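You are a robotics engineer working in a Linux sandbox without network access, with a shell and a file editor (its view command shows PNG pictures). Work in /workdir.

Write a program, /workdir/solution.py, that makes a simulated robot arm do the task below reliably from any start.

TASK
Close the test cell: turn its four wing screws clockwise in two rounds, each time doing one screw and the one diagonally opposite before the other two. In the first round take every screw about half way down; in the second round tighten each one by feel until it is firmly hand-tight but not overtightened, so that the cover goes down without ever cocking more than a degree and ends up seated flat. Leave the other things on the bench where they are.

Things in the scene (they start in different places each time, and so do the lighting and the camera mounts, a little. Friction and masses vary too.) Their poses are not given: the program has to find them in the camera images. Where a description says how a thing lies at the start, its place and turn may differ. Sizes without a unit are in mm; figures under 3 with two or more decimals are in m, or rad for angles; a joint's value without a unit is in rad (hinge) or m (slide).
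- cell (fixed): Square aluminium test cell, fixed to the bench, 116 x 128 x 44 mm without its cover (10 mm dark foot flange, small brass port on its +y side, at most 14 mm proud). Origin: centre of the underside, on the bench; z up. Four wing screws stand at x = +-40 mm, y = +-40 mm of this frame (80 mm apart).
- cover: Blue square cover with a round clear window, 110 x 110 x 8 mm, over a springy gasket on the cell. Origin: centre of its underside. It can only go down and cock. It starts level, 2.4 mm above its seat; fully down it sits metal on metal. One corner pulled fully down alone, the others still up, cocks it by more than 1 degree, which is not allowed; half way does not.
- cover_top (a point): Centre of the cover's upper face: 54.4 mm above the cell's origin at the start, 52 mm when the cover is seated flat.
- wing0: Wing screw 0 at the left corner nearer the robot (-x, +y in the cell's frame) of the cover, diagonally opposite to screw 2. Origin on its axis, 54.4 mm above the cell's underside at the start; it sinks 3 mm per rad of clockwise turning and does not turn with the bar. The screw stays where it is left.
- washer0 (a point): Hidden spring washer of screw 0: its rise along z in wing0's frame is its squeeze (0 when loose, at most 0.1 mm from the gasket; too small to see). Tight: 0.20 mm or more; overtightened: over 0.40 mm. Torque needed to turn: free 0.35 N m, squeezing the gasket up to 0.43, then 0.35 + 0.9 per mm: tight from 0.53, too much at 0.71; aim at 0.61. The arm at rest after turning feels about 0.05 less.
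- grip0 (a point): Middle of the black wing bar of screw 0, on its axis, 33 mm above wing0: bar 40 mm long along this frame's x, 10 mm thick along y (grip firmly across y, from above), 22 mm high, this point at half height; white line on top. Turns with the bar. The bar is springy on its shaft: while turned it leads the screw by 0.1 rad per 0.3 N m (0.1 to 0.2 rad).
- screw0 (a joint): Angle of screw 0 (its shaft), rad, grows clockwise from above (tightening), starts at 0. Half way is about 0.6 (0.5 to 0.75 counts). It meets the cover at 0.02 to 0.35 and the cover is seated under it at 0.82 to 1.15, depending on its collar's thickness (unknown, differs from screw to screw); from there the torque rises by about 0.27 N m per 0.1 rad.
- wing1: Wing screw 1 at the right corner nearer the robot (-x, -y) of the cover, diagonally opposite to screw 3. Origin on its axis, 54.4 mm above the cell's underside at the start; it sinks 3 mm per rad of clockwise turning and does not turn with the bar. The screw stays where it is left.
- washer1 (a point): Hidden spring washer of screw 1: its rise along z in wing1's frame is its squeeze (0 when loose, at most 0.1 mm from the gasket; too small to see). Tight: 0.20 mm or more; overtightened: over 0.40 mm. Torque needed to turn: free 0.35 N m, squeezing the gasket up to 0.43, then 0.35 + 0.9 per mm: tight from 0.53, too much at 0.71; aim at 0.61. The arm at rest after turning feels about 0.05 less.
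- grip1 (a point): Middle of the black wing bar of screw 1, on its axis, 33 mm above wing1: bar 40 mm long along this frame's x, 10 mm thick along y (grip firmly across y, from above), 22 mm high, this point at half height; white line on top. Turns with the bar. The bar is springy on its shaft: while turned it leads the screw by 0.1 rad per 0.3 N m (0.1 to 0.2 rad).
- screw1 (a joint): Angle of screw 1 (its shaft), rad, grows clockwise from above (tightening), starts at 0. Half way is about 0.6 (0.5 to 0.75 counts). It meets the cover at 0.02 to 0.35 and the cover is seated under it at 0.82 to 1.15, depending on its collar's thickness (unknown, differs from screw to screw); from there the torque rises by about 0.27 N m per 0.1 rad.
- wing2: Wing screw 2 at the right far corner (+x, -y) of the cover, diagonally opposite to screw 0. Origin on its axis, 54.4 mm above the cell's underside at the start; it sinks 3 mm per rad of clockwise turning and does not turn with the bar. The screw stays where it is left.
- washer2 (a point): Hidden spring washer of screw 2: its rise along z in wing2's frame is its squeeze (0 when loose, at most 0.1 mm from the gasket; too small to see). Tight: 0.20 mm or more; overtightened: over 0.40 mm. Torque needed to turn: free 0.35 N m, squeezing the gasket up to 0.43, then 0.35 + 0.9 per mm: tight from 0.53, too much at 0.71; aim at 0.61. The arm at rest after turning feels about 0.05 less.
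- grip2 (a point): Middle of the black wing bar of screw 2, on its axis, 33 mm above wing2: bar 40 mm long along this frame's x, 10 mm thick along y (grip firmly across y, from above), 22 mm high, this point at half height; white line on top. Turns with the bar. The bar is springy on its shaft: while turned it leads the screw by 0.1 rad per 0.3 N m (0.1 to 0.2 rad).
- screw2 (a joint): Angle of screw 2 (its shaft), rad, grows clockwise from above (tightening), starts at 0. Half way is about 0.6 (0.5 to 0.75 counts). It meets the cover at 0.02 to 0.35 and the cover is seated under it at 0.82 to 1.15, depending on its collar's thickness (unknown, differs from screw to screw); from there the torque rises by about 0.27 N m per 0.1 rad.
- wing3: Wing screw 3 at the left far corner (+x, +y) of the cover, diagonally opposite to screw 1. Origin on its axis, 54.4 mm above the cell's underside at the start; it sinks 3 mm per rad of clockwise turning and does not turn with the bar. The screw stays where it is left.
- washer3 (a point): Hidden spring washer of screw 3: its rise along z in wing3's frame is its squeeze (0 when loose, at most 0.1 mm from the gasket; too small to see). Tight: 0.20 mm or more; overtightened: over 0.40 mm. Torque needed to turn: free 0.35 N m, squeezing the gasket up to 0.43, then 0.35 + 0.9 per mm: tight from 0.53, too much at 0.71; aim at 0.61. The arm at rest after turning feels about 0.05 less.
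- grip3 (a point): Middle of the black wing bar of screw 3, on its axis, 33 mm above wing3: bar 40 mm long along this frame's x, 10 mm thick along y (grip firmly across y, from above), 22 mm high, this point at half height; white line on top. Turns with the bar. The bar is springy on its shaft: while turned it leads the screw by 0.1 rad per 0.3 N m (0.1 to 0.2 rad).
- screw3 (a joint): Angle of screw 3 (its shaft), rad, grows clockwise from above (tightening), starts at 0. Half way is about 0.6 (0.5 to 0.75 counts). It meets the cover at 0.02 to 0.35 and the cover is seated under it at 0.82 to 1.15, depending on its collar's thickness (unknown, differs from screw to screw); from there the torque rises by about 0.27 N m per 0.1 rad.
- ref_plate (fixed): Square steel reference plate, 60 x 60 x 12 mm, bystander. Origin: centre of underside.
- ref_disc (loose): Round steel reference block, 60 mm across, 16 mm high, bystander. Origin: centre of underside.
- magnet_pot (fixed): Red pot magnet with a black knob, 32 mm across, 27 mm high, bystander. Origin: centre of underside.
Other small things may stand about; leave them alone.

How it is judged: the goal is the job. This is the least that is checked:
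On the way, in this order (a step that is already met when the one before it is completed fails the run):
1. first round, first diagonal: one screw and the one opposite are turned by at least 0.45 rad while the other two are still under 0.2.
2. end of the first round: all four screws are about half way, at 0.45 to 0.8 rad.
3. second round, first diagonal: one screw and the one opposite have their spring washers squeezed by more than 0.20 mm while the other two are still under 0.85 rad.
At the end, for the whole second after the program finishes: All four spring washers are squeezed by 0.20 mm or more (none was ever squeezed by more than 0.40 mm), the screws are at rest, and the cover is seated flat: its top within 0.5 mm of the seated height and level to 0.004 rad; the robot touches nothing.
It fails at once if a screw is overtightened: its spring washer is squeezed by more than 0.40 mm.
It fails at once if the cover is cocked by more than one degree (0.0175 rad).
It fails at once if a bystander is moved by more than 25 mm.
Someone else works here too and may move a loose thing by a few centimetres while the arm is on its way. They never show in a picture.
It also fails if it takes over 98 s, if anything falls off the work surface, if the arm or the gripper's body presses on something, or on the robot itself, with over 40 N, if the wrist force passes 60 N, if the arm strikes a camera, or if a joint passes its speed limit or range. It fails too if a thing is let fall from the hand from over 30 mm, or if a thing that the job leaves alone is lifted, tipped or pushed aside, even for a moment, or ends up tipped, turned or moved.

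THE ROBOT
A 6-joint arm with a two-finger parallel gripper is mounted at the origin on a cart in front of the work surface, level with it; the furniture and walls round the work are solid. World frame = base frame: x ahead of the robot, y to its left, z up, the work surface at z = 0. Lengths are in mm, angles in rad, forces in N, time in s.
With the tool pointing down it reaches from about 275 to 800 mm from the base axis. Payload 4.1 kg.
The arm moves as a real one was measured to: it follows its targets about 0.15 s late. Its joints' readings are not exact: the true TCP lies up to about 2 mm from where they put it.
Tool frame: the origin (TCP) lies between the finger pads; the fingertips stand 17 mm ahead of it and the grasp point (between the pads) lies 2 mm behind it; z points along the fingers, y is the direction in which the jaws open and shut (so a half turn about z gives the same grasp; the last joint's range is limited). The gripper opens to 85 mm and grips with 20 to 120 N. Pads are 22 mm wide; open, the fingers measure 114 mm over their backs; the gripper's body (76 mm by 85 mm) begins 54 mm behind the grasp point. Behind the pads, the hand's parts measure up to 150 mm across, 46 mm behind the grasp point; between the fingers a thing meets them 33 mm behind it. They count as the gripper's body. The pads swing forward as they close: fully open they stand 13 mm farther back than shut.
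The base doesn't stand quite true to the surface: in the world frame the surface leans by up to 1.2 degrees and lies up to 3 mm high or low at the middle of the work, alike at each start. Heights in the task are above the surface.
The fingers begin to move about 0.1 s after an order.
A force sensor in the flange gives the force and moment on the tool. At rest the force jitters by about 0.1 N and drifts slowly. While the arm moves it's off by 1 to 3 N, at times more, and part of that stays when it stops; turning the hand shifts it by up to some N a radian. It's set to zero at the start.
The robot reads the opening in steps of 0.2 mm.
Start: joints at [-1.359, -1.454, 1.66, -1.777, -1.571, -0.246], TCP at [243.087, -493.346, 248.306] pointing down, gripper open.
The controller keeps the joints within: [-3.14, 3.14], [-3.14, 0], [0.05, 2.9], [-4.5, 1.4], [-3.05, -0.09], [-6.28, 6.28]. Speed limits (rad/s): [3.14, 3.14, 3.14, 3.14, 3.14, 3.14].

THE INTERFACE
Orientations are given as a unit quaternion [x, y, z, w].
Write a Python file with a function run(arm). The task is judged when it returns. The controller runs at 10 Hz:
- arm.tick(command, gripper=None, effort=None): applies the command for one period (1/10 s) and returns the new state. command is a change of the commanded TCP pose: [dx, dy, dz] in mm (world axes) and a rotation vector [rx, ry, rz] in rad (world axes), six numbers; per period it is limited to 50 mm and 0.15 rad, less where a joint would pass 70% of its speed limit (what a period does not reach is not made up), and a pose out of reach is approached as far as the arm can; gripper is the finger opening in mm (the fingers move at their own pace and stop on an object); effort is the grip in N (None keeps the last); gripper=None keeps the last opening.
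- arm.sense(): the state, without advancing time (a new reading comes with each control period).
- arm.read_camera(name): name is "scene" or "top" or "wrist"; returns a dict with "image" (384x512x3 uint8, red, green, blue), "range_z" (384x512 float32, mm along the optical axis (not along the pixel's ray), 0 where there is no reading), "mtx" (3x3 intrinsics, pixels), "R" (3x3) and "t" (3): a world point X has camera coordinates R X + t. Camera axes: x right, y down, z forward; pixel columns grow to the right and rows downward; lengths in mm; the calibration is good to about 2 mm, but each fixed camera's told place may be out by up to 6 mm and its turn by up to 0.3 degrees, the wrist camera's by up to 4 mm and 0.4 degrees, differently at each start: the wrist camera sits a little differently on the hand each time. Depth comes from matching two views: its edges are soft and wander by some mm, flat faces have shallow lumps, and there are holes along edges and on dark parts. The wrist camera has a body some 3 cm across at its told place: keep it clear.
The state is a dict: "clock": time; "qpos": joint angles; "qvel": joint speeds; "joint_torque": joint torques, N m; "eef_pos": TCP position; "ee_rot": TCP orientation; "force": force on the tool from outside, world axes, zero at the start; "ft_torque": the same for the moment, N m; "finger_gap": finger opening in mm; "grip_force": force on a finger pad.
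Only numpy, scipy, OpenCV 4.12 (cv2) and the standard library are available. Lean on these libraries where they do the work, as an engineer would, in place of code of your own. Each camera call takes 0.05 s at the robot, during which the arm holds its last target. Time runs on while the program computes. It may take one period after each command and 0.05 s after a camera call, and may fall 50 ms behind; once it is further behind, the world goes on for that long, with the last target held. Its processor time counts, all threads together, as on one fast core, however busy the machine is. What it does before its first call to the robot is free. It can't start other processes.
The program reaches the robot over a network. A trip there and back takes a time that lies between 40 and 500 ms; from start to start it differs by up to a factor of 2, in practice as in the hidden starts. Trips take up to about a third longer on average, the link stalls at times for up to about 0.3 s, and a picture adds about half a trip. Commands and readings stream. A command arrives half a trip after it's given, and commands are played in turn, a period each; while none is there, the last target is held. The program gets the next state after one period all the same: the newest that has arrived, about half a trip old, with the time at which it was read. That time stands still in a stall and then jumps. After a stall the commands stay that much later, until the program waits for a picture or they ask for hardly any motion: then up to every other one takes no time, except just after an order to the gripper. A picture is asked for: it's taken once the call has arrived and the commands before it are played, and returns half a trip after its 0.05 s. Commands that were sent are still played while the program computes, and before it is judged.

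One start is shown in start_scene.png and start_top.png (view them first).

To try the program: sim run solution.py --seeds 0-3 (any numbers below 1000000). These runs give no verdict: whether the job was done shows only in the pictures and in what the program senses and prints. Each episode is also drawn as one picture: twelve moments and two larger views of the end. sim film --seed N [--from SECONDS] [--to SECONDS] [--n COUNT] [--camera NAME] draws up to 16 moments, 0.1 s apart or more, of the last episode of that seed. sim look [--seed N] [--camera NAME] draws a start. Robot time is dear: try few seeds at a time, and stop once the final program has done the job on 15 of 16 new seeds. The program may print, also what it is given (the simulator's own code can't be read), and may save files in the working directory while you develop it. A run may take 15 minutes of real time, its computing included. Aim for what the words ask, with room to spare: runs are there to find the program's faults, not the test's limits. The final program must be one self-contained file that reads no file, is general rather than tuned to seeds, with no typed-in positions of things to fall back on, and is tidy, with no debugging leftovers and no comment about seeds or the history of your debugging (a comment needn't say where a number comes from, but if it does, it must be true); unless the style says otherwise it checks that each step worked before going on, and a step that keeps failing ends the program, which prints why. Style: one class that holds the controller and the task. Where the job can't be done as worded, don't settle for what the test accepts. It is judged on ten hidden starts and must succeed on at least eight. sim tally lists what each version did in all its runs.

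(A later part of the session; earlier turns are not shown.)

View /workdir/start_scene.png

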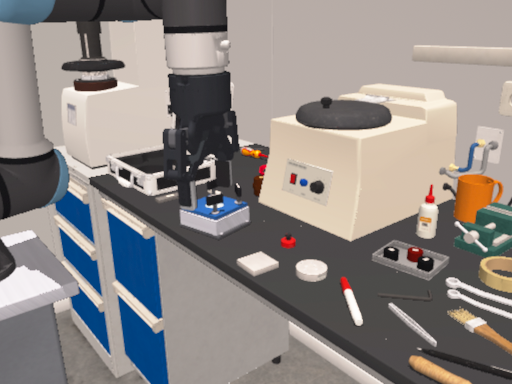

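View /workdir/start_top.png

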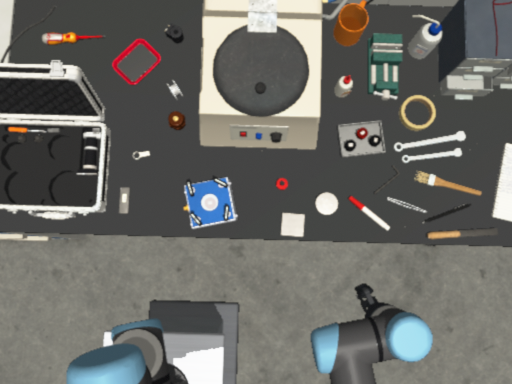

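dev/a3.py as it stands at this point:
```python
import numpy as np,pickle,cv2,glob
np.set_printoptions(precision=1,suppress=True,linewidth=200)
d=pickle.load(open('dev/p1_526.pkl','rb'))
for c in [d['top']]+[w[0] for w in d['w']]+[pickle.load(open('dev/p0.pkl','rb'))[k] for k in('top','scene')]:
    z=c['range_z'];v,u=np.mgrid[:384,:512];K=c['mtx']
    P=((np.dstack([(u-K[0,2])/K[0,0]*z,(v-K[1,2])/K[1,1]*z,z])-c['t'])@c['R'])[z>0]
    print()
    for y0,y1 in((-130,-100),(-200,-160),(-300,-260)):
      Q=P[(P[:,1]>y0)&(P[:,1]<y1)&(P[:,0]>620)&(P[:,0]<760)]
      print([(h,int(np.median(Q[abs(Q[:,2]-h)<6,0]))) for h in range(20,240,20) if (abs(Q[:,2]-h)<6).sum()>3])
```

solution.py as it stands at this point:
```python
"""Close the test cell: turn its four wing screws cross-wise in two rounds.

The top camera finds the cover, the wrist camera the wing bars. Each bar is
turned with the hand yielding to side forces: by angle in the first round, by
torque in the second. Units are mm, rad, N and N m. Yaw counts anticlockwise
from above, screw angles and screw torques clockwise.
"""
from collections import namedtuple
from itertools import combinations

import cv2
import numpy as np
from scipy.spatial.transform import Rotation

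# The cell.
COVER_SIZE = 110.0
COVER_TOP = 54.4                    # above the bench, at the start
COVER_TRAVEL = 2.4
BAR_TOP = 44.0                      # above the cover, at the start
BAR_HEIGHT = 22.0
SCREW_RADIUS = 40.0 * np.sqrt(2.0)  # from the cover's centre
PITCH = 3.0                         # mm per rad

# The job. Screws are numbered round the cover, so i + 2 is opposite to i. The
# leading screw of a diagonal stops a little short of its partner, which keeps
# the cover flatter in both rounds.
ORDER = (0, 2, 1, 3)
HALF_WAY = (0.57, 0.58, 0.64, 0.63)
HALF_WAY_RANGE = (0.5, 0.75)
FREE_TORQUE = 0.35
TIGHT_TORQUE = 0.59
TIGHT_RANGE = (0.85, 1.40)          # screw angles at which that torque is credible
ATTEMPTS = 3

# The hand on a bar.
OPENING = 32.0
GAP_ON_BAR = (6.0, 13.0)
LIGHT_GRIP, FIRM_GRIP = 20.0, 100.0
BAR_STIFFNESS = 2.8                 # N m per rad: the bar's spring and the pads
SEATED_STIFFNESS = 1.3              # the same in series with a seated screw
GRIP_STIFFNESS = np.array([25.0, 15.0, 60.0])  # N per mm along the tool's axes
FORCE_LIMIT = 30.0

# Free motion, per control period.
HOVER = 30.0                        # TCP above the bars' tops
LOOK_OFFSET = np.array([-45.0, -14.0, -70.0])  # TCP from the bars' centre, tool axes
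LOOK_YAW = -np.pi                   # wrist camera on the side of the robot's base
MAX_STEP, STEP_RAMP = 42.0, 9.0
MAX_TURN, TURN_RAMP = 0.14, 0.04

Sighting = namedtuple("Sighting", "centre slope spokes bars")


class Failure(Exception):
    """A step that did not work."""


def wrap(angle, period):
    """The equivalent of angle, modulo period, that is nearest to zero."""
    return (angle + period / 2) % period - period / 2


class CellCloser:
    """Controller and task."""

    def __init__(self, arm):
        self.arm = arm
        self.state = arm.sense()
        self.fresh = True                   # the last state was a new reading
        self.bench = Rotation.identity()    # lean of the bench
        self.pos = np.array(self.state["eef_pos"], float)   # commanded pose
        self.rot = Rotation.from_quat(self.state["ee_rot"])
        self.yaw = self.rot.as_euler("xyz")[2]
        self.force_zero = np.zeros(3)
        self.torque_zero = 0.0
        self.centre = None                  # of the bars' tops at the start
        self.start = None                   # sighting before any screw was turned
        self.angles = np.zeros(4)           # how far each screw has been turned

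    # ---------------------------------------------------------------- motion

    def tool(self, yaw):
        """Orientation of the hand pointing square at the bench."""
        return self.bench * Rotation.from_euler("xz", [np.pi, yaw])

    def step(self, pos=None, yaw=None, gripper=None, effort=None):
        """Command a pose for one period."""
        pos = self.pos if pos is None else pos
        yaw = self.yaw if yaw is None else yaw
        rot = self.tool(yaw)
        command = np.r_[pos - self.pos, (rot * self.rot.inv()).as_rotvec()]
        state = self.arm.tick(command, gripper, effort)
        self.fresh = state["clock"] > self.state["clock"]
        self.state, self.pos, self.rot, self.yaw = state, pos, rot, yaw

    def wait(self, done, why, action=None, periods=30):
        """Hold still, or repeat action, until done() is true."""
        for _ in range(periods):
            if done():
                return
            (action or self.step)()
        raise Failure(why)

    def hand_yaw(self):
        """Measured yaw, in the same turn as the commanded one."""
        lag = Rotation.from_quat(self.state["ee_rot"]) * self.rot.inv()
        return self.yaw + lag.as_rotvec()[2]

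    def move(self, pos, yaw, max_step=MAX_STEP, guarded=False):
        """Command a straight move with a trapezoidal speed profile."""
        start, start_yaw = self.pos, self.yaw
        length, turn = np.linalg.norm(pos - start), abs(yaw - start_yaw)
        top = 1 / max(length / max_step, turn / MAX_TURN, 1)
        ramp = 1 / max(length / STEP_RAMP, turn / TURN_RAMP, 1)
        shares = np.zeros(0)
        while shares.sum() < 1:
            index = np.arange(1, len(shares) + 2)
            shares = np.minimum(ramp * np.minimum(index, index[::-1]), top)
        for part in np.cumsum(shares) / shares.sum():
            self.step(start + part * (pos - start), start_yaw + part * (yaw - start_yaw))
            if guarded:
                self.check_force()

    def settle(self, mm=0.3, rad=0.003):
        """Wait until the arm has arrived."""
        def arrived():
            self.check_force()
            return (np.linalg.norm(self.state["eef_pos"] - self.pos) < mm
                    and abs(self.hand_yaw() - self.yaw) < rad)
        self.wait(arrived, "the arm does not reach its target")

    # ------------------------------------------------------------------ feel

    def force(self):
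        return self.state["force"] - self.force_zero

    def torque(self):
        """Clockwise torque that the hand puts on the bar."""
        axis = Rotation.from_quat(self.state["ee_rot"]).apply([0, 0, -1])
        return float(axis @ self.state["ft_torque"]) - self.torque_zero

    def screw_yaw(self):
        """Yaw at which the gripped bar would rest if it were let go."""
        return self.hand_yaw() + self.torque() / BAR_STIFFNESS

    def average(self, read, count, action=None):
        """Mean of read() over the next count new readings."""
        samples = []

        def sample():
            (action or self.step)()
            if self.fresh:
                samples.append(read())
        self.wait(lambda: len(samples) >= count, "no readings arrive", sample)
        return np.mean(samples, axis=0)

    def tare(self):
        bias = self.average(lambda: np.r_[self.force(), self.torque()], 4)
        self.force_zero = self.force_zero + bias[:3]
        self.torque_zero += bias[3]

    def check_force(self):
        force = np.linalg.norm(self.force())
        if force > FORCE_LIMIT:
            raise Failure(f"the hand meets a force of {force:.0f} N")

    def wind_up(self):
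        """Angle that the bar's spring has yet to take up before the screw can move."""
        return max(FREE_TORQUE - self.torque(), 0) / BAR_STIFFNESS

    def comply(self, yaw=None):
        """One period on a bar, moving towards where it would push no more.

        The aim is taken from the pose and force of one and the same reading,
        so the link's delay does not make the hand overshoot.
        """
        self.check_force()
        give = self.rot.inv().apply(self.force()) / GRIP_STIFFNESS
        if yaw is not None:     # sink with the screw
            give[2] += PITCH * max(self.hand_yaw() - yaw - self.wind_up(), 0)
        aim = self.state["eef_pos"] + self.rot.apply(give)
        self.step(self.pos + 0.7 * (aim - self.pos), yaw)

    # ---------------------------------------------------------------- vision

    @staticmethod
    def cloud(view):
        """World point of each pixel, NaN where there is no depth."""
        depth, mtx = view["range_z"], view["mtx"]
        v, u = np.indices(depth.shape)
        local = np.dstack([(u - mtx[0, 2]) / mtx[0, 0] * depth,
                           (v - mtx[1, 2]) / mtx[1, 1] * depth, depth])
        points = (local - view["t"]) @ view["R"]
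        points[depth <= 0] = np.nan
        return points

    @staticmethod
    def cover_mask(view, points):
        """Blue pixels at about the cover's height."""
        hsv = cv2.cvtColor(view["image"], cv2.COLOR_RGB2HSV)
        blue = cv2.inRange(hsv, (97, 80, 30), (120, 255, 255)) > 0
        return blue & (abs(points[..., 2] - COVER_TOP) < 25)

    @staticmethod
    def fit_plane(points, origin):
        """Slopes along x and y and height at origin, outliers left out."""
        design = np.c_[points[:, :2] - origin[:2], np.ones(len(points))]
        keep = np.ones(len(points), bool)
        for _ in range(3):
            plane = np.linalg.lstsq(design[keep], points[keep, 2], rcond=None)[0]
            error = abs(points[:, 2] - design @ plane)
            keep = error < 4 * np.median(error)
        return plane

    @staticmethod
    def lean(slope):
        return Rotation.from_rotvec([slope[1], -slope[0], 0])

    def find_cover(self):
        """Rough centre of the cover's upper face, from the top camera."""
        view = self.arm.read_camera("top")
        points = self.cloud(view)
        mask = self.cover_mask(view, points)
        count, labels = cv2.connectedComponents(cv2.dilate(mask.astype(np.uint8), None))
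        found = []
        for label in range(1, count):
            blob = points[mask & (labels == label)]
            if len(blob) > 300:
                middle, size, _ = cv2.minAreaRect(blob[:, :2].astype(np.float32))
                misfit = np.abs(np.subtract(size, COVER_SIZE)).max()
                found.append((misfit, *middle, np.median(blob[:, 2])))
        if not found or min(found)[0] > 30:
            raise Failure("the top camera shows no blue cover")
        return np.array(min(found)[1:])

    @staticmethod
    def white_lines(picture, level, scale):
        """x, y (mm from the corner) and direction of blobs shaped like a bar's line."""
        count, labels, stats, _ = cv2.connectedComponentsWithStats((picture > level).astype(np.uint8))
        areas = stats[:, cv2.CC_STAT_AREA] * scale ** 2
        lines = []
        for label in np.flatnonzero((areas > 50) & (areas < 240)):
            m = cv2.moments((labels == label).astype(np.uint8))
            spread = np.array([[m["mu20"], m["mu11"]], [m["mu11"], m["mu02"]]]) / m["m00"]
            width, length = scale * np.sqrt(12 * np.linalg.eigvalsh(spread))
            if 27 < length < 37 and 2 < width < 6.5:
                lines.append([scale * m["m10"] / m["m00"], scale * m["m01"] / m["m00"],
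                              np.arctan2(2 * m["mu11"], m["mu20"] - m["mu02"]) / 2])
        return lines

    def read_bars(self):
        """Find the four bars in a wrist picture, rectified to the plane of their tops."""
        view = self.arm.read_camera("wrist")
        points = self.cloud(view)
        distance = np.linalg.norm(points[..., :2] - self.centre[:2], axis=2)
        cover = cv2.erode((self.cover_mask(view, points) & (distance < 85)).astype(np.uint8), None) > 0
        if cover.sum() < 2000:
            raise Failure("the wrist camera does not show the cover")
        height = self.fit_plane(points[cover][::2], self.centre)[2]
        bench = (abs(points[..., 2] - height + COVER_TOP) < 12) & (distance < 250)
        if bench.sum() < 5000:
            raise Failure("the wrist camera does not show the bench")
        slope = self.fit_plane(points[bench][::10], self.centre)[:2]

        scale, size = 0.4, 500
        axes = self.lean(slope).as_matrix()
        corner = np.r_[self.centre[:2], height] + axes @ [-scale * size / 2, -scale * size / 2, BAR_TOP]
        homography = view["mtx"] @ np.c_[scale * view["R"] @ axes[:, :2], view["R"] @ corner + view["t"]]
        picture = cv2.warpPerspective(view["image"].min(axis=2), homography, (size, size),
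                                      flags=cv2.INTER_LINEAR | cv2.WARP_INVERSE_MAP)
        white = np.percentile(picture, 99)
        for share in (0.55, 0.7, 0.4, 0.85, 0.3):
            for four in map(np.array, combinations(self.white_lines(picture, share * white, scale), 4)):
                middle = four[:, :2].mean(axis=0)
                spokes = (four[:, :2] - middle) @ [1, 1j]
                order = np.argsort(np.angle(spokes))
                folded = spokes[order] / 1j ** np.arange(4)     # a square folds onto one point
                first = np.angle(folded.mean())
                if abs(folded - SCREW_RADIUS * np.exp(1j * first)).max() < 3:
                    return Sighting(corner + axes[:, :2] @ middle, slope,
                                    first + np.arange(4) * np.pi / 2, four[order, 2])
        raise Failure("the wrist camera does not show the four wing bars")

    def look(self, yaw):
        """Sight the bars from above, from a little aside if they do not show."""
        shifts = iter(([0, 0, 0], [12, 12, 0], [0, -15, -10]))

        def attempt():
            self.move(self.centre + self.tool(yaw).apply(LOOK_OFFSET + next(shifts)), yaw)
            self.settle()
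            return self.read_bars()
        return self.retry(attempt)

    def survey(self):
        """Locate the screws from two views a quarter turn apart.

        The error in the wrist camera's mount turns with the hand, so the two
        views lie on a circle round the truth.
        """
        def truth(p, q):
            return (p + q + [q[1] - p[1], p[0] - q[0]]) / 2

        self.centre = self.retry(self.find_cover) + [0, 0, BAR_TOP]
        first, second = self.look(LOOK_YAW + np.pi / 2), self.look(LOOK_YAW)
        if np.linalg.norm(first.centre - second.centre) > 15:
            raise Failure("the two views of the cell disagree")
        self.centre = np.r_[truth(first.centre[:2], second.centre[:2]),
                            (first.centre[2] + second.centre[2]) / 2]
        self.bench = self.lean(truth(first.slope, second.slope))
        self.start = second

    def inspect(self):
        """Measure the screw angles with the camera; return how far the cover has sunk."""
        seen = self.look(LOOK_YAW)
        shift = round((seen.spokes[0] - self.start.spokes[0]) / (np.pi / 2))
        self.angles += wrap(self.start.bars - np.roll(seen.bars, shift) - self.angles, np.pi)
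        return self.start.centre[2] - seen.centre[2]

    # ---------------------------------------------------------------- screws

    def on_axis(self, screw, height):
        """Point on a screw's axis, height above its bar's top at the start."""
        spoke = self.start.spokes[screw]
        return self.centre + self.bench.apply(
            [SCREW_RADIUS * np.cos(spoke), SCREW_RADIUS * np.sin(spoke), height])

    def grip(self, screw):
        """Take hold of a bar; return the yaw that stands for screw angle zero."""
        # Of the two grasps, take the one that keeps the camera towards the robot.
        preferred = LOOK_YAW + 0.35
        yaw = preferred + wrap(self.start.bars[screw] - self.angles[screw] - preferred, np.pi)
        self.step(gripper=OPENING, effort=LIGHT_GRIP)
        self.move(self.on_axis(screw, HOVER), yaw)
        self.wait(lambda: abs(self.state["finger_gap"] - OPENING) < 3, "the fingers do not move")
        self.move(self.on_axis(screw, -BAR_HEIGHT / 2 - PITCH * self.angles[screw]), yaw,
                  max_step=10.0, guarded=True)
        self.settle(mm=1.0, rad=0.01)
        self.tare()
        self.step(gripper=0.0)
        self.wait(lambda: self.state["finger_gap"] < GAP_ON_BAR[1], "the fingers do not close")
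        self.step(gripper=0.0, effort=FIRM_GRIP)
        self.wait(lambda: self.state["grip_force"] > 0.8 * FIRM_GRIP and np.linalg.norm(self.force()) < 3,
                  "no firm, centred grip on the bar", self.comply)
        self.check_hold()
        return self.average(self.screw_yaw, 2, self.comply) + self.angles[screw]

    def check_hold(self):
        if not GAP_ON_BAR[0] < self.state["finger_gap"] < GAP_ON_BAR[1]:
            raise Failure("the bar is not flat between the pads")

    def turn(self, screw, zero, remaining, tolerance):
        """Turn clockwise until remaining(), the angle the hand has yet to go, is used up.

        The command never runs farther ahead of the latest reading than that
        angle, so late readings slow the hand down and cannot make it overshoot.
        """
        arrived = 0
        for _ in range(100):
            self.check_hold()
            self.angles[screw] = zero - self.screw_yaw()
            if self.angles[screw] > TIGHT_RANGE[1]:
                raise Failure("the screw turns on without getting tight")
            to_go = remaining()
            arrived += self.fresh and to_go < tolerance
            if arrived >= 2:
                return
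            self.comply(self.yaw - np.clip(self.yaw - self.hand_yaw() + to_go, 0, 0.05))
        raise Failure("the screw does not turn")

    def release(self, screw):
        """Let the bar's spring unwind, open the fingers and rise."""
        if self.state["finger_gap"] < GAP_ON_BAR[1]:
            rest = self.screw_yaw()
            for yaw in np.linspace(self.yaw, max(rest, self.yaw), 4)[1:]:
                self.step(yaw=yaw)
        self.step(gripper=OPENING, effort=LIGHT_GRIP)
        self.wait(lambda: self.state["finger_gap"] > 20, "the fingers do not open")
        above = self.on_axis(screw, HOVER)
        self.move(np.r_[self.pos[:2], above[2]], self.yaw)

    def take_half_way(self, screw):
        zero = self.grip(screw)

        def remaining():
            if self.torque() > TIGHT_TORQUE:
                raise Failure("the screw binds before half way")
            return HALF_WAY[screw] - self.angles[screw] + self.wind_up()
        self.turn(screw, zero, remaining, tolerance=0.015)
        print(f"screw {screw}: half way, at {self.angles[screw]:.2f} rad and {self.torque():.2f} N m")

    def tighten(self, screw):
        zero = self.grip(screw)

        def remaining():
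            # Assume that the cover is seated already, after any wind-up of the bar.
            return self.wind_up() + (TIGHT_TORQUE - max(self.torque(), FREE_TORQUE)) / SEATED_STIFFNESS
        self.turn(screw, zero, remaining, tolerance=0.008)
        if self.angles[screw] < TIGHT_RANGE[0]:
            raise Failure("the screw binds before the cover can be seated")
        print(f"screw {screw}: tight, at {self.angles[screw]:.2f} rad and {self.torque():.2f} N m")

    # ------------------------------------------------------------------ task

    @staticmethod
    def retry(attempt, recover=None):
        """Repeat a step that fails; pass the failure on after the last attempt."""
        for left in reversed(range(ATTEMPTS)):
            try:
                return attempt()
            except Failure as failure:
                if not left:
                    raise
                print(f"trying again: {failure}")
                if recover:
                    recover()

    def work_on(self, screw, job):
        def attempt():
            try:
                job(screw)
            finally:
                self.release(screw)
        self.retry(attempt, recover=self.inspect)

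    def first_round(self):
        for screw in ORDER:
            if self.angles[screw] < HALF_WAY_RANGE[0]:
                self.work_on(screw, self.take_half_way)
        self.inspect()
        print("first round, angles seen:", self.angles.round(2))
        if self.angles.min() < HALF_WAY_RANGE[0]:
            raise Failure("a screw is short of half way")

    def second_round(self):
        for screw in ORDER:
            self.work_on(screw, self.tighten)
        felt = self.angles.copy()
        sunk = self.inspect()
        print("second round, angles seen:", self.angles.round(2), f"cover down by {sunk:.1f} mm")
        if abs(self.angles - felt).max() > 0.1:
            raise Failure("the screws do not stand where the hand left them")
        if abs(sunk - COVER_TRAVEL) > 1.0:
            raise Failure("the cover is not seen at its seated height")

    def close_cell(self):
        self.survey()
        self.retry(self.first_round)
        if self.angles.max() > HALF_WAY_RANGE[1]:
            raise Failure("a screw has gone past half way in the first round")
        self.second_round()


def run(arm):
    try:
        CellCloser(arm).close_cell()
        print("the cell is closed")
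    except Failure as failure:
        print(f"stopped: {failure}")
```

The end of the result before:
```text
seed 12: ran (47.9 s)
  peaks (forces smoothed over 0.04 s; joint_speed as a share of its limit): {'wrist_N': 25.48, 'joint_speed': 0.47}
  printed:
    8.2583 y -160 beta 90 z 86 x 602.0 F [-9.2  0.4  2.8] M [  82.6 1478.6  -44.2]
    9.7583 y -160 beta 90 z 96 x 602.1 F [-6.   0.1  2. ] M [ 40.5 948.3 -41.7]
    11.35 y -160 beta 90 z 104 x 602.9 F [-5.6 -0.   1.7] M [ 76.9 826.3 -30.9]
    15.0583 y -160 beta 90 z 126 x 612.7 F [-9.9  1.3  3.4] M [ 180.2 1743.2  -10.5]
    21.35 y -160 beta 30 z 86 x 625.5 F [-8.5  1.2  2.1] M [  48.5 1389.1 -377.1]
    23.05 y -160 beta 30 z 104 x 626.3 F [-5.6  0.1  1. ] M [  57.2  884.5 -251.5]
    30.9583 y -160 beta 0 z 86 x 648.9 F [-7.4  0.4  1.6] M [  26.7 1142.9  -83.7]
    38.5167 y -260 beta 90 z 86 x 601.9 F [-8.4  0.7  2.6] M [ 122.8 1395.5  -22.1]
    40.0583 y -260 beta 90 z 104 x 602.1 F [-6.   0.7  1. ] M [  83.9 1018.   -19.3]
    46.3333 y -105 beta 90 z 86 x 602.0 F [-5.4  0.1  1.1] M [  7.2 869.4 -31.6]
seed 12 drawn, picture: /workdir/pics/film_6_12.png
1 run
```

```bash
cd /workdir; mkdir -p dev/looks; time (for s in $(seq 1 120); do f=$(sim look --seed $s --camera top | awk '{print $2}'); mv $f dev/looks/$s.png; done); cat > dev/dist.py <<'E'
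import numpy as np,cv2,pickle
c=pickle.load(open('dev/p0.pkl','rb'))['top'];K,R,t=c['mtx'],c['R'],c['t']
ref=cv2.cvtColor(c['image'],cv2.COLOR_RGB2GRAY);sift=cv2.SIFT_create(contrastThreshold=.02)
mask=np.zeros_like(ref);mask[:235]=255;mask[:115,190:330]=0;mask[140:230,140:340]=0;mask[:120,:110]=0;mask[:80,420:]=0
k0,d0=sift.detectAndCompute(ref,mask);out=[]
for s in range(1,121):
    im=cv2.imread(f'dev/looks/{s}.png');k,d=sift.detectAndCompute(cv2.cvtColor(im,cv2.COLOR_BGR2GRAY),None)
    m=[a for a,b in cv2.BFMatcher().knnMatch(d0,d,2) if a.distance<.75*b.distance]
    H,_=cv2.findHomography(np.float32([k[a.trainIdx].pt for a in m]),np.float32([k0[a.queryIdx].pt for a in m]),cv2.RANSAC,1.5)
    b=cv2.inRange(cv2.cvtColor(im,cv2.COLOR_BGR2HSV),(100,120,60),(118,255,255));b[250:]=0
    n,l,st,_=cv2.connectedComponentsWithStats(cv2.dilate(b,None));q=np.argwhere((l==1+np.argmax(st[1:,4]))&(b>0))[:,::-1].astype('f4')
    q=cv2.perspectiveTransform(q[None],H)[0];r=np.c_[q,np.ones(len(q))]@np.linalg.inv(K).T@R;o=-R.T@t
    P=o+r*((52-o[2])/r[:,2])[:,None];(x,y),sz,a=cv2.minAreaRect(P[:,:2].astype('f4'));a=(a+45)%90-45
    A=np.radians(a);fr=(x+56.6*np.cos(A-np.pi/4),y+56.6*np.sin(A-np.pi/4));fl=(x+56.6*np.cos(A+np.pi/4),y+56.6*np.sin(A+np.pi/4))
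    out.append((s,x,y,a,*fr,*fl))
o=np.array(out);np.save('dev/dist.npy',o);np.set_printoptions(precision=0,suppress=True,linewidth=200)
print(o.min(0),o.max(0));print(o[:3]);print(o[np.argsort(-o[:,[4,6]].max(1))][:50])
E
python3 dev/dist.py
```

```text
[   1.  475. -258.  -17.  513. -302.  513. -222.] [120. 658.  72.  17. 692.  22. 706.  99.]
[[   1.  534.  -41.   16.  583.  -69.  561.    8.]
 [   2.  518.  -62.  -15.  546. -111.  567.  -34.]
 [   3.  564. -114.    2.  606. -152.  603.  -72.]]
[[  28.  656.   72.  -16.  684.   22.  706.   99.]
 [  98.  658.   38.   -7.  692.   -7.  702.   73.]
 [  13.  648.   47.   -8.  682.    2.  693.   82.]
 [  12.  616.   58.  -11.  648.   12.  663.   90.]
 [  84.  611.   30.   13.  659.   -0.  641.   78.]
 [ 101.  571.  -77.    4.  613. -114.  608.  -34.]
 [  25.  570. -121.   -5.  606. -164.  613.  -85.]
 [   7.  565.    0.   -9.  598.  -46.  611.   33.]
 [  55.  565.  -27.   -9.  598.  -73.  611.    6.]
 [  82.  561.    3.   17.  611.  -24.  588.   53.]
 [  80.  569. -173.    3.  611. -211.  607. -132.]
 [  53.  559. -185.   15.  608. -213.  587. -136.]
 [ 118.  560. -123.  -10.  592. -169.  606.  -90.]
 [   3.  564. -114.    2.  606. -152.  603.  -72.]
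 [  14.  557. -161.   12.  605. -192.  588. -114.]
 [ 119.  557.  -48.  -12.  588.  -95.  605.  -17.]
 [  62.  560. -183.   -7.  594. -228.  605. -149.]
 [  43.  557.  -98.   11.  604. -129.  588.  -50.]
 [  71.  560. -133.    5.  603. -170.  596.  -90.]
 [ 113.  560. -116.    4.  603. -153.  597.  -73.]
 [  79.  549.  -90.  -16.  576. -139.  598.  -62.]
 [ 108.  553. -140.   -5.  589. -184.  597. -104.]
 [   8.  550. -123.   10.  596. -155.  582.  -76.]
 [  76.  550. -112.    8.  595. -146.  585.  -67.]
 [  89.  544. -162.  -17.  571. -211.  594. -135.]
 [  70.  541. -126.   16.  591. -153.  569.  -76.]
 [  46.  548. -144.    4.  590. -181.  585. -102.]
 [  87.  547.  -76.    0.  587. -116.  587.  -36.]
 [ 107.  542.  -55.    8.  587.  -89.  575.  -10.]
 [  59.  544.  -88.   -4.  581. -132.  587.  -52.]
 [  68.  543.  -97.    4.  586. -134.  580.  -54.]
 [  54.  542.   -7.    4.  585.  -44.  579.   36.]
 [  85.  545.  -40.    0.  585.  -80.  585.    0.]
 [  95.  542.  -33.   -4.  579.  -76.  585.    4.]
 [  50.  534.  -87.   16.  584. -114.  561.  -37.]
 [  64.  539.  -52.   -6.  575.  -96.  583.  -16.]
 [   1.  534.  -41.   16.  583.  -69.  561.    8.]
 [ 103.  535. -192.   13.  583. -222.  566. -144.]
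 [  49.  541.  -11.    3.  583.  -49.  579.   31.]
 [ 110.  541.  -40.    2.  582.  -79.  580.    1.]
 [  91.  538. -147.   -7.  572. -191.  582. -112.]
 [   6.  538. -241.   -4.  575. -283.  581. -203.]
 [ 102.  536. -208.   -7.  571. -253.  581. -173.]
 [  67.  535. -115.   -7.  570. -160.  580.  -80.]
 [  30.  537. -228.    3.  579. -266.  575. -186.]
 [  88.  533. -168.    8.  578. -202.  567. -123.]
 [  19.  528.    7.  -15.  556.  -43.  577.   35.]
 [  78.  530.   20.   11.  577.  -12.  561.   67.]
 [  47.  528.  -34.  -13.  557.  -82.  576.   -4.]
 [  29.  531.  -88.   -8.  565. -133.  576.  -54.]]

real	4m40.161s
user	0m3.394s
sys	0m0.982s
```

```bash
cd /workdir; python3 -c "
import cv2,numpy as np
I=[cv2.resize(cv2.imread('dev/looks/%d.png'%i)[40:240,60:310],None,fx=2,fy=2) for i in (28,98,13,84,25,80)]
cv2.imwrite('dev/o2.png',np.vstack([np.hstack(I[i:i+3]) for i in (0,3)]))
import pickle
c=pickle.load(open('dev/p0.pkl','rb'))['top']
z=c['range_z'];v,u=np.mgrid[:384,:512];K=c['mtx']
P=((np.dstack([(u-K[0,2])/K[0,0]*z,(v-K[1,2])/K[1,1]*z,z])-c['t'])@c['R'])[z>0]
print('    ',' '.join('%3d'%y for y in range(260,-140,-15)))
for x in range(800,590,-10):
  print(x,' ',' '.join('%3d'%max(list(P[(abs(P[:,0]-x)<5)&(abs(P[:,1]-y)<7.5),2])+[-9]) for y in range(260,-140,-15)))
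"
```

View /workdir/dev/o2.png

```text
     260 245 230 215 200 185 170 155 140 125 110  95  80  65  50  35  20   5 -10 -25 -40 -55 -70 -85 -100 -115 -130
800    -9  -9  29  23  -6  -9  -4  -2  -6  -6  -9  -9  -8  -8  -9  -9  -5  26  26  -1  -4  16  -9 216 225 245 259
790   250 264  -9 231  -7  -9  -9  -2  -5  -6  -9  -9  -9  -9  -9  -9  -9  12  -3  -3  -9  18 146 215 226 249 260
780   266 279 284 266 255  -9  -9  -6  -5  -8  -9  -9  -9  -3  -9  -9  -9  -9  -9  -7  -8  16  56 213 227 248 259
770   279 287 292 286 276 264  -7  -6  -7  -9  -9  -9  -7  -2  -5  -6  -8  -9  -9  -9  -9   7 104 212 225 243 257
760   283 288 292 291 281 275  -9  -5  -7  -6  -9  -9  -7  -6  -7  -9  -8  -9  -9  -9  -9  11 100 212 226 233 255
750   280 286 289 290 283 278  -8  -9  -7  -8  -7  -9  -7  -3  -9  -9  -7   0   6  -8  -9  16 123 216 225 231 253
740   239 281 279 242 274 273  -9  -8  -6  -9  -6  -9  -8  -7  -9  -9  11  20  26  11  -4  12  -9 218 226 225 248
730   149 169 185 176 195 190  -9  -9  -9  -6  -5  -9  -8  -9  -9  -8  24  35  35  36  -6   3  -9 218 227 225 231
720   110  97 105 116 147 164  -7  -9  -7  -9  -4  -9  -9  -9  -9  -4  34  42  41  34  -7  14  -9 208 228 228 223
710    54  60  62  64  89  96  -7  -8  -7  -8  -8  -9  -8  -9  -9  -9  35  42  44  32  -5   7  42 212 229 228 225
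700    51  51  50  46  58  11  -7  -6  -9  -9  -9  -9  -7  -7  -9  -9  -7  -2  16  -5  -6   3  88 218 226 229 224
690    46  45  46  50  50  47  -8  -9  -9  -8  -9  -9  -9  -5  -8  -9  -7  -4  -6  -9  -7   3  98 213 224 224 223
680    43  38  50  58  59  54   0  -8  -8  -9  -9  -9  -8  -5  -9  -9  -9  -6  -6  -9  -6   3  72 166 182 182 160
670    43  41  55  62  65  55  10  -6  -9  -7  -6  -5  -6  -9  -9  -9  -8  -5  -5  -5  -4   2  56  95  94  83  92
660    44  41  59  63  60  53  -2  -7  -9  -8  -9  -3  -7  -5  -9  -8  -5  -6  -5  -2  -6  -2  47  58  50  42  55
650    40  38  50  53  40  48  -1  -2  -9  -8  -6  -5  -2  -8  -9  -5  -2  -2  -6  -2  -5   0  10  17   5   2   0
640    40  35  49  54  50  44  -4  -5  -7  -9  -6  -3  -6  -9  -9  -8  -2  -4  -6  -4  -4  -1   4   0  -3  -6  -5
630    41  40  50  56  38  45  -7  -9  -9  -8  -8  -2  -5  -9  -9  -6  -4   0  -2  -3   0   1  -1  -1  -1  -1  -4
620    41  43  49  52  40  43  -8  -3  -6  -8  -5  -4  -3  -9  -9  -7  -5  -2  -3  -3   0   3   3   2   0  -2  -2
610    43  41  48  53  36  44  -7  -6  -5  -6  -4  -5  -7  -9  -9  -7  -2  -4  -3   0   6  20  25  25   0   1   0
600    45  45  52  56  37  46  -6  -5  -5  -2  -2  -5  -7  -6  -7  -3   4  -1   6  14  25  -9  58  50   4   0  -2
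```

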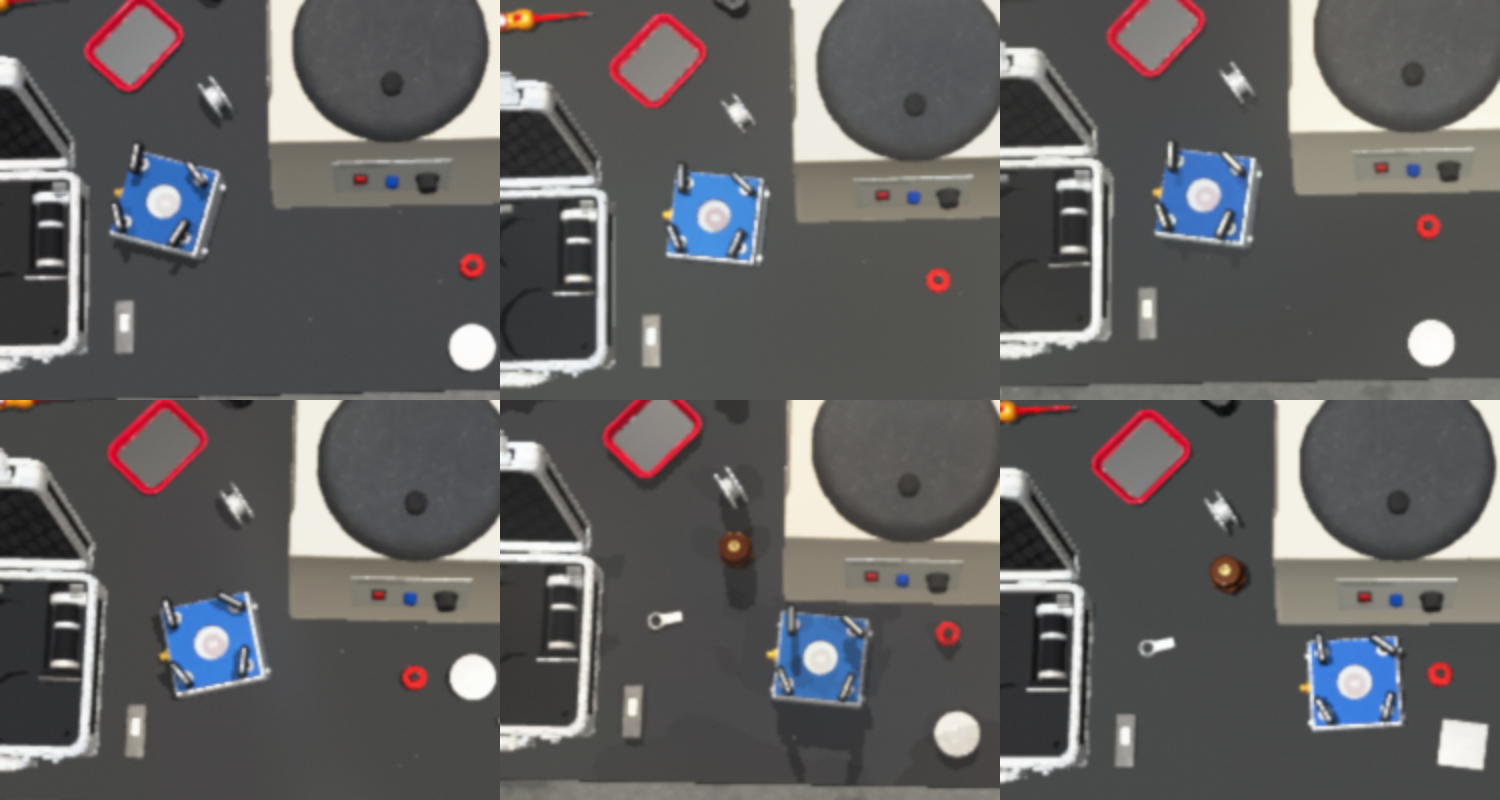

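```bash
cd /workdir; cp solution.py dev/v1.py; python3 - <<'E'
s=open('solution.py').read()
def rep(a,b):
    global s
    assert s.count(a)==1,a
    s=s.replace(a,b)
def between(a,b,new):
    global s
    i,j=s.index(a),s.index(b);s=s[:i]+new+s[j:]
rep('''torque in the second. Units''','''torque in the second. Where something tall stands close by, the grasp is
chosen, and if need be changed on the way, to keep the hand clear of it.

Units''')
rep('''Units are mm, rad, N and N m. Yaw counts anticlockwise
from above, screw''','''Units are mm, rad, N and N m. Yaw counts anticlockwise from above,
screw''')
rep("from scipy.spatial.transform","from scipy.spatial import cKDTree\nfrom scipy.spatial.transform")
rep("BAR_HEIGHT = 22.0","BAR_LENGTH, BAR_THICKNESS, BAR_HEIGHT = 40.0, 10.0, 22.0")
rep("(0.85, 1.40)","(0.90, 1.40)")
rep('''OPENING = 32.0
GAP_ON_BAR = (6.0, 13.0)
''','''PLAY = 14.0                         # opening beyond the width to be gripped
''')
rep('''Sighting = namedtuple("Sighting", "centre slope spokes bars")
''','''# The hand's outline from above, in the tool frame, and the room it should have.
KNUCKLE_HALF_WIDTH = 12.0
KNUCKLE_REACH, REACH_PER_OPENING = 63.0, 0.14
BODY_RADIUS = 42.0
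CAMERA_PLACE, CAMERA_RADIUS = (70.0, 14.0), 18.0
ROOM = 10.0
ROOM_UNCERTAINTY = 10.0

Sighting = namedtuple("Sighting", "centre slope spokes bars")

# Width between the pads, hand's yaw from the bar's, TCP's shift along the tool's x.
Grasp = namedtuple("Grasp", "width turn shift")
GRASPS = ([Grasp(BAR_THICKNESS, 0.0, shift) for shift in (0.0, 12.0, -12.0)]    # best first
          + [Grasp(BAR_LENGTH, np.pi / 2, shift) for shift in (0.0, 5.0, -5.0)])
''')
rep('''        self.centre = None   ''','''        self.grasp = GRASPS[0]
        self.obstacles = None               # x, y of points on tall things near the cell
        self.centre = None   ''')
rep('''    # ------------------------------------------------------------------ feel
''','''    def room(self, places, yaws, opening):
        """Distance from the hand's outline to the obstacles at each pose; negative inside."""
        local = ((self.obstacles - places[:, None, :2]) @ [1, -1j]) * np.exp(1j * yaws)[:, None]
        x = abs(local.real) - KNUCKLE_HALF_WIDTH
        y = abs(local.imag) - KNUCKLE_REACH - REACH_PER_OPENING * opening
        knuckles = np.hypot(x.clip(0), y.clip(0)) + np.maximum(x, y).clip(max=0)
        body = abs(local) - BODY_RADIUS
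        camera = abs(local - complex(*CAMERA_PLACE)) - CAMERA_RADIUS
        return np.minimum.reduce([knuckles, body, camera]).min(axis=1, initial=np.inf)

    def travel(self, pos, yaw, opening):
        """Move above the bars, by way of the cell's centre if the straight way is narrow."""
        room = self.room(np.linspace(self.pos, pos, 25), np.linspace(self.yaw, yaw, 25), opening)
        if room.min() < min(ROOM, room[0], room[-1]) - 1:
            via = np.r_[self.centre[:2], max(self.pos[2], pos[2])]
            self.move(via, self.yaw)
            self.move(via, yaw)
        self.move(pos, yaw)

    # ------------------------------------------------------------------ feel
''')
rep('''        """Clockwise torque that the hand puts on the bar."""
        axis = Rotation.from_quat(self.state["ee_rot"]).apply([0, 0, -1])
        return float(axis @ self.state["ft_torque"]) - self.torque_zero
''','''        """Clockwise torque that the hand puts on the bar, about the screw's axis."""
        to_tool = Rotation.from_quat(self.state["ee_rot"]).inv()
        moment = to_tool.apply(self.state["ft_torque"])[2]
        moment += self.grasp.shift / 1000 * to_tool.apply(self.force())[1]
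        return -moment - self.torque_zero
''')
rep('''        bias = self.average(lambda: np.r_[self.force(), self.torque()], 4)
        self.force_zero = self.force_zero + bias[:3]
        self.torque_zero += bias[3]
''','''        """Zero the wrist sensor with the hand at rest."""
        reading = self.average(lambda: np.r_[self.state["force"], self.state["ft_torque"]], 4)
        self.force_zero = reading[:3]
        self.torque_zero = -self.rot.inv().apply(reading[3:])[2]
''')
rep('''    def comply(self, yaw=None):''','''    def lever(self, yaw):
        """From the screw's axis to the TCP, for the present grasp."""
        return self.tool(yaw).apply([self.grasp.shift, 0, 0])

    def comply(self, turn=0.0):''')
rep('"""One period on a bar, moving towards','"""Turn a bar for one period, moving towards')
between('''        give = self.rot.inv().apply(self.force()) / GRIP''','''    # ---------------------------------------------------------------- vision''','''        yaw = self.yaw - turn
        give = self.rot.inv().apply(self.force()) / GRIP_STIFFNESS
        give[2] += PITCH * max(self.hand_yaw() - yaw - self.wind_up(), 0)   # the screw sinks
        aim = self.state["eef_pos"] - self.lever(self.hand_yaw()) + self.rot.apply(give)
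        pivot = self.pos - self.lever(self.yaw)
        self.step(pivot + 0.7 * (aim - pivot) + self.lever(yaw), yaw)

''')
rep('''    def find_cover(self):
        """Rough centre of the cover's upper face, from the top camera."""
        view = self.arm.read_camera("top")
        points = self.cloud(view)
''','''    def overview(self):
        """Find the cell roughly, and the tall things round it, with the top camera."""
        view = self.arm.read_camera("top")
        points = self.cloud({**view, "range_z": cv2.medianBlur(view["range_z"], 3)})
''')
rep('''        return np.array(min(found)[1:])
''','''        self.centre = np.add(min(found)[1:], [0, 0, BAR_TOP])

        # Whatever reaches the knuckles' height counts with its lower flanks as well.
        near = points[np.linalg.norm(points[..., :2] - self.centre[:2], axis=2) < 190]
        flanks = near[near[:, 2] > 60, :2]
        distance, _ = cKDTree(near[near[:, 2] > 120, :2]).query(flanks, distance_upper_bound=22)
        self.obstacles = flanks[np.isfinite(distance)]
''')
rep('''            self.move(self.centre + self.tool(yaw).apply(LOOK_OFFSET + next(shifts)), yaw)
''','''            self.travel(self.centre + self.tool(yaw).apply(LOOK_OFFSET + next(shifts)), yaw,
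                        self.state["finger_gap"])
''')
rep("        self.centre = self.retry(self.find_cover) + [0, 0, BAR_TOP]\n","        self.retry(self.overview)\n")
rep('''        self.centre = np.r_[truth(first.centre[:2], second.centre[:2]),
                            (first.centre[2] + second.centre[2]) / 2]
''','''        centre = truth(first.centre[:2], second.centre[:2])
        self.obstacles += centre - self.centre[:2]      # take out the top camera's error
        self.centre = np.r_[centre, (first.centre[2] + second.centre[2]) / 2]
''')
between("    def grip(self, screw):","    # ------------------------------------------------------------------ task",'''    def grasp_yaw(self, screw, grasp, angle):
        """Of the two yaws for a grasp, the one that keeps the camera towards the robot."""
        preferred = LOOK_YAW + 0.35
        return preferred + wrap(self.start.bars[screw] - angle + grasp.turn - preferred, np.pi)

    def plan(self, screw, last, lead):
        """Choose the grasp for turning a screw on to the angle last.

        The hand runs ahead of the screw by lead. Returns the grasp and the
        angle at which to change to another one, infinite if there is no need.
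        """
        axis, now = self.on_axis(screw, 0), self.angles[screw]
        step = 0.04
        turns = np.arange(0, max(last - now, 0) + lead + step, step)
        ahead = int(round(lead / step))
        rooms = []
        for grasp in GRASPS:
            yaws = self.grasp_yaw(screw, grasp, now) - turns
            places = axis[:2] + grasp.shift * np.c_[np.cos(yaws), np.sin(yaws)]
            rooms.append(self.room(places, yaws, grasp.width + PLAY).clip(max=ROOM))
        rooms = np.array(rooms)
        whole = rooms.min(axis=1)
        room, choice, change = whole.max(), whole.argmax(), np.inf
        for index in range(2, len(turns) - ahead - 1):
            before, after = rooms[:, :index + ahead + 1].min(axis=1), rooms[:, index:].min(axis=1)
            split = min(before.max(), after.max())
            if split > max(room, whole.max() + 2):
                room, choice, change = split, before.argmax(), now + turns[index]
        if room < -ROOM_UNCERTAINTY:
            raise Failure(f"there is no room for the hand at screw {screw}")
        return GRASPS[choice], change

    def on_bar(self):
        return abs(self.state["finger_gap"] - self.grasp.width) < 3.5

    def grip(self, screw, grasp):
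        """Take hold of a bar; return the yaw that stands for screw angle zero."""
        self.grasp = grasp
        yaw, opening = self.grasp_yaw(screw, grasp, self.angles[screw]), grasp.width + PLAY
        self.step(gripper=opening, effort=LIGHT_GRIP)
        self.travel(self.on_axis(screw, HOVER) + self.lever(yaw), yaw, opening)
        self.wait(lambda: abs(self.state["finger_gap"] - opening) < 3, "the fingers do not move")
        middle = self.on_axis(screw, -BAR_HEIGHT / 2 - PITCH * self.angles[screw])
        self.move(middle + self.lever(yaw), yaw, max_step=10.0, guarded=True)
        self.settle(mm=1.0, rad=0.01)
        self.tare()
        self.step(gripper=0.0)
        self.wait(lambda: self.state["finger_gap"] < grasp.width + 3, "the fingers do not close")
        self.step(gripper=0.0, effort=FIRM_GRIP)
        self.wait(lambda: (self.on_bar() and self.state["grip_force"] > 0.8 * FIRM_GRIP
                           and np.linalg.norm(self.force()) < 3),
                  "no firm, centred grip on the bar", self.comply)
        return self.average(self.screw_yaw, 2, self.comply) + self.angles[screw]

    def turn(self, screw, zero, remaining, last_yaw):
        """Turn clockwise until remaining(), the angle the hand has yet to go, is used up.

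        The command never runs farther ahead of the latest reading than that
        angle, so late readings slow the hand down and cannot make it overshoot.
        Returns False if the hand has to stop at last_yaw first.
        """
        arrived = 0
        for _ in range(100):
            if not self.on_bar():
                raise Failure("the bar has slipped in the fingers")
            self.angles[screw] = zero - self.screw_yaw()
            if self.angles[screw] > TIGHT_RANGE[1]:
                raise Failure("the screw turns on without getting tight")
            to_go = remaining(screw)
            arrived += self.fresh and to_go < TURN_TOLERANCE
            if arrived >= 2:
                return True
            if self.hand_yaw() - last_yaw < TURN_TOLERANCE:
                return False
            aim = max(self.hand_yaw() - to_go, last_yaw)
            self.comply(np.clip(self.yaw - aim, 0, MAX_BAR_TURN))
        raise Failure("the screw does not turn")

    def release(self, screw):
        """Let the bar's spring unwind, open the fingers and rise."""
        if self.on_bar():
            pivot = self.pos - self.lever(self.yaw)
            rest = np.clip(self.screw_yaw(), self.yaw, self.yaw + 0.3)
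            for yaw in np.linspace(self.yaw, rest, 4)[1:]:
                self.step(pivot + self.lever(yaw), yaw)
        self.step(gripper=self.grasp.width + PLAY, effort=LIGHT_GRIP)
        self.wait(lambda: self.state["finger_gap"] > self.grasp.width + PLAY / 2, "the fingers do not open")
        up = self.bench.apply([0, 0, 1])
        self.move(self.pos + up * (up @ (self.on_axis(screw, HOVER) - self.pos)), self.yaw)

    def drive(self, screw, remaining, last, torque):
        """Turn a screw as remaining asks, expecting to end by the angle last, at torque."""
        lead, done = torque / BAR_STIFFNESS, False
        while not done:
            grasp, change = self.plan(screw, last, lead)
            try:
                zero = self.grip(screw, grasp)
                done = self.turn(screw, zero, remaining, zero - change - lead)
                print(f"screw {screw} at {self.angles[screw]:.2f} rad, {self.torque():.2f} N m")
            finally:
                self.release(screw)

    def left_to_half_way(self, screw):
        if self.torque() > TIGHT_TORQUE:
            raise Failure("the screw binds before half way")
        return self.wind_up() + HALF_WAY[screw] - self.angles[screw]

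    def left_to_tight(self, screw):
        """The least the hand has yet to turn: as if the cover were seated already."""
        torque = self.torque()
        if torque > TIGHT_TORQUE - 0.05 and self.angles[screw] < TIGHT_RANGE[0]:
            raise Failure("the screw binds before the cover can be seated")
        return self.wind_up() + (TIGHT_TORQUE - max(torque, FREE_TORQUE)) / SEATED_STIFFNESS

''')
rep("FORCE_LIMIT = 30.0\n","FORCE_LIMIT = 30.0\nMAX_BAR_TURN = 0.05                 # per control period\nTURN_TOLERANCE = 0.01\n")
between("    def work_on(self","    def first_round",'')
rep("self.work_on(screw, self.take_half_way)","self.retry(lambda: self.drive(screw, self.left_to_half_way, HALF_WAY[screw], GASKET_TORQUE),\n                           recover=self.inspect)")
rep("self.work_on(screw, self.tighten)","self.retry(lambda: self.drive(screw, self.left_to_tight, TIGHT_RANGE[1], TIGHT_TORQUE),\n                       recover=self.inspect)")
rep("FREE_TORQUE = 0.35\n","FREE_TORQUE = 0.35\nGASKET_TORQUE = 0.43\n")
open('solution.py','w').write(s)
E
cat > dev/offline.py <<'E'
import sys,pickle,time,numpy as np;sys.path.insert(0,'.')
from solution import *
d=pickle.load(open('dev/p0.pkl','rb'));d2=pickle.load(open('dev/p1_526.pkl','rb'))
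class A:
    def sense(s): return d['s']
    def read_camera(s,n): return s.v
for v,true in ((d['top'],None),(d2['top'],(522.9,-68.7))):
    a=A();a.v=v;c=CellCloser(a);t=time.time();c.overview();print(c.centre,len(c.obstacles),time.time()-t)
    P=c.cloud({**v,'range_z':cv2.medianBlur(v['range_z'],3)}).reshape(-1,3);P=P[(P[:,0]>640)&(P[:,0]<850)&(abs(P[:,1])<450)]
    f=P[P[:,2]>60,:2];O=f[np.isfinite(cKDTree(P[P[:,2]>120,:2]).query(f,distance_upper_bound=22)[0])]
    if true: O=O+true-c.centre[:2]
    print([int(O[abs(O[:,1]-y)<10,0].min()) for y in range(-80,-340,-20)], O[(O[:,1]<0)&(O[:,0]<720),1].max())
for s,x,y,ang,*_ in np.load('dev/dist.npy'):
    A_=np.radians(ang);c.centre=np.array([x+5,y-7,96]);c.obstacles=O[np.linalg.norm(O-c.centre[:2],axis=1)<190]
    c.start=Sighting(0,0,A_-3*np.pi/4+np.arange(4)*np.pi/2,np.array([-.27,.93,.13,.53])+A_-.05);c.angles[:]=0;out=[];t=time.time();worst=99
    for rnd in (0,1):
        for i in ORDER:
            last,lead=((HALF_WAY[i],.154),(1.4,.21))[rnd]
            while 1:
                g,ch=c.plan(i,last,lead);e=min(ch,last)
                yy=c.grasp_yaw(i,g,c.angles[i])-np.linspace(0,e-c.angles[i]+lead,30)
                r=c.room(c.on_axis(i,0)[:2]+g.shift*np.c_[np.cos(yy),np.sin(yy)],yy,g.width+PLAY).min();worst=min(worst,r)
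                if g!=GRASPS[0] or ch<9: out.append('r%d s%d g%d %.2f (%.0f)'%(rnd,i,GRASPS.index(g),e,r))
                c.angles[i]=e
                if ch>9:break
    if out: print(int(s),c.centre[:2].round(),'%.2fs'%(time.time()-t),round(worst),out)
E
python3 dev/offline.py
```

```text
[535.24487305 -40.1102066   90.85509718] 933 0.024448633193969727
[665, 667, 667, 667, 667, 665, 666, 663, 663, 660, 659, 664, 669] -70.21999056074857
[527.94012451 -66.13358307  95.52876007] 806 0.012991905212402344
[681, 676, 669, 667, 670, 669, 664, 664, 664, 663, 659, 661, 667] -82.72503335077613
3 [ 569. -121.] 0.13s 3 ['r0 s1 g1 0.58 (3)', 'r1 s2 g1 1.40 (14)']
8 [ 555. -130.] 0.12s 10 ['r0 s1 g3 0.08 (14)', 'r0 s1 g1 0.58 (10)']
14 [ 562. -168.] 0.22s 4 ['r0 s1 g4 0.20 (4)', 'r0 s1 g1 0.58 (4)']
25 [ 575. -128.] 0.19s 5 ['r0 s1 g1 0.58 (5)', 'r1 s2 g1 1.08 (12)', 'r1 s2 g4 1.40 (12)', 'r1 s1 g1 1.40 (10)']
28 [661.  65.] 0.07s 12 ['r1 s2 g3 1.40 (12)']
43 [ 562. -105.] 0.11s 11 ['r0 s1 g4 0.20 (14)', 'r0 s1 g1 0.58 (11)']
46 [ 553. -151.] 0.11s 16 ['r0 s1 g1 0.58 (16)']
53 [ 564. -192.] 0.24s 3 ['r0 s1 g4 0.20 (3)', 'r0 s1 g1 0.58 (3)', 'r1 s2 g1 1.40 (14)', 'r1 s1 g1 1.40 (11)']
62 [ 565. -190.] 0.25s 4 ['r0 s2 g1 0.64 (16)', 'r0 s1 g1 0.58 (16)', 'r1 s2 g1 0.80 (4)', 'r1 s2 g4 1.40 (4)', 'r1 s1 g1 1.40 (18)']
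70 [ 546. -133.] 0.10s 13 ['r0 s1 g1 0.58 (13)']
71 [ 565. -140.] 0.14s 2 ['r0 s1 g1 0.58 (2)', 'r1 s2 g1 1.40 (15)']
76 [ 555. -119.] 0.10s 13 ['r0 s1 g1 0.58 (13)']
80 [ 574. -180.] 0.25s 2 ['r0 s1 g1 0.58 (2)', 'r1 s2 g1 1.00 (7)', 'r1 s2 g4 1.40 (7)', 'r1 s1 g1 1.40 (13)']
89 [ 549. -169.] 0.12s 12 ['r1 s2 g3 1.40 (15)']
98 [663.  31.] 0.09s 2 ['r0 s1 g3 0.58 (28)']
101 [576. -84.] 0.11s 5 ['r0 s1 g4 0.16 (5)', 'r0 s1 g1 0.58 (6)', 'r1 s1 g1 1.40 (20)']
108 [ 558. -147.] 0.15s 11 ['r1 s2 g0 0.72 (21)', 'r1 s2 g4 1.40 (11)']
113 [ 565. -123.] 0.11s 5 ['r0 s1 g1 0.58 (5)']
118 [ 565. -130.] 0.13s 10 ['r1 s2 g1 0.84 (20)', 'r1 s2 g4 1.40 (10)']
```

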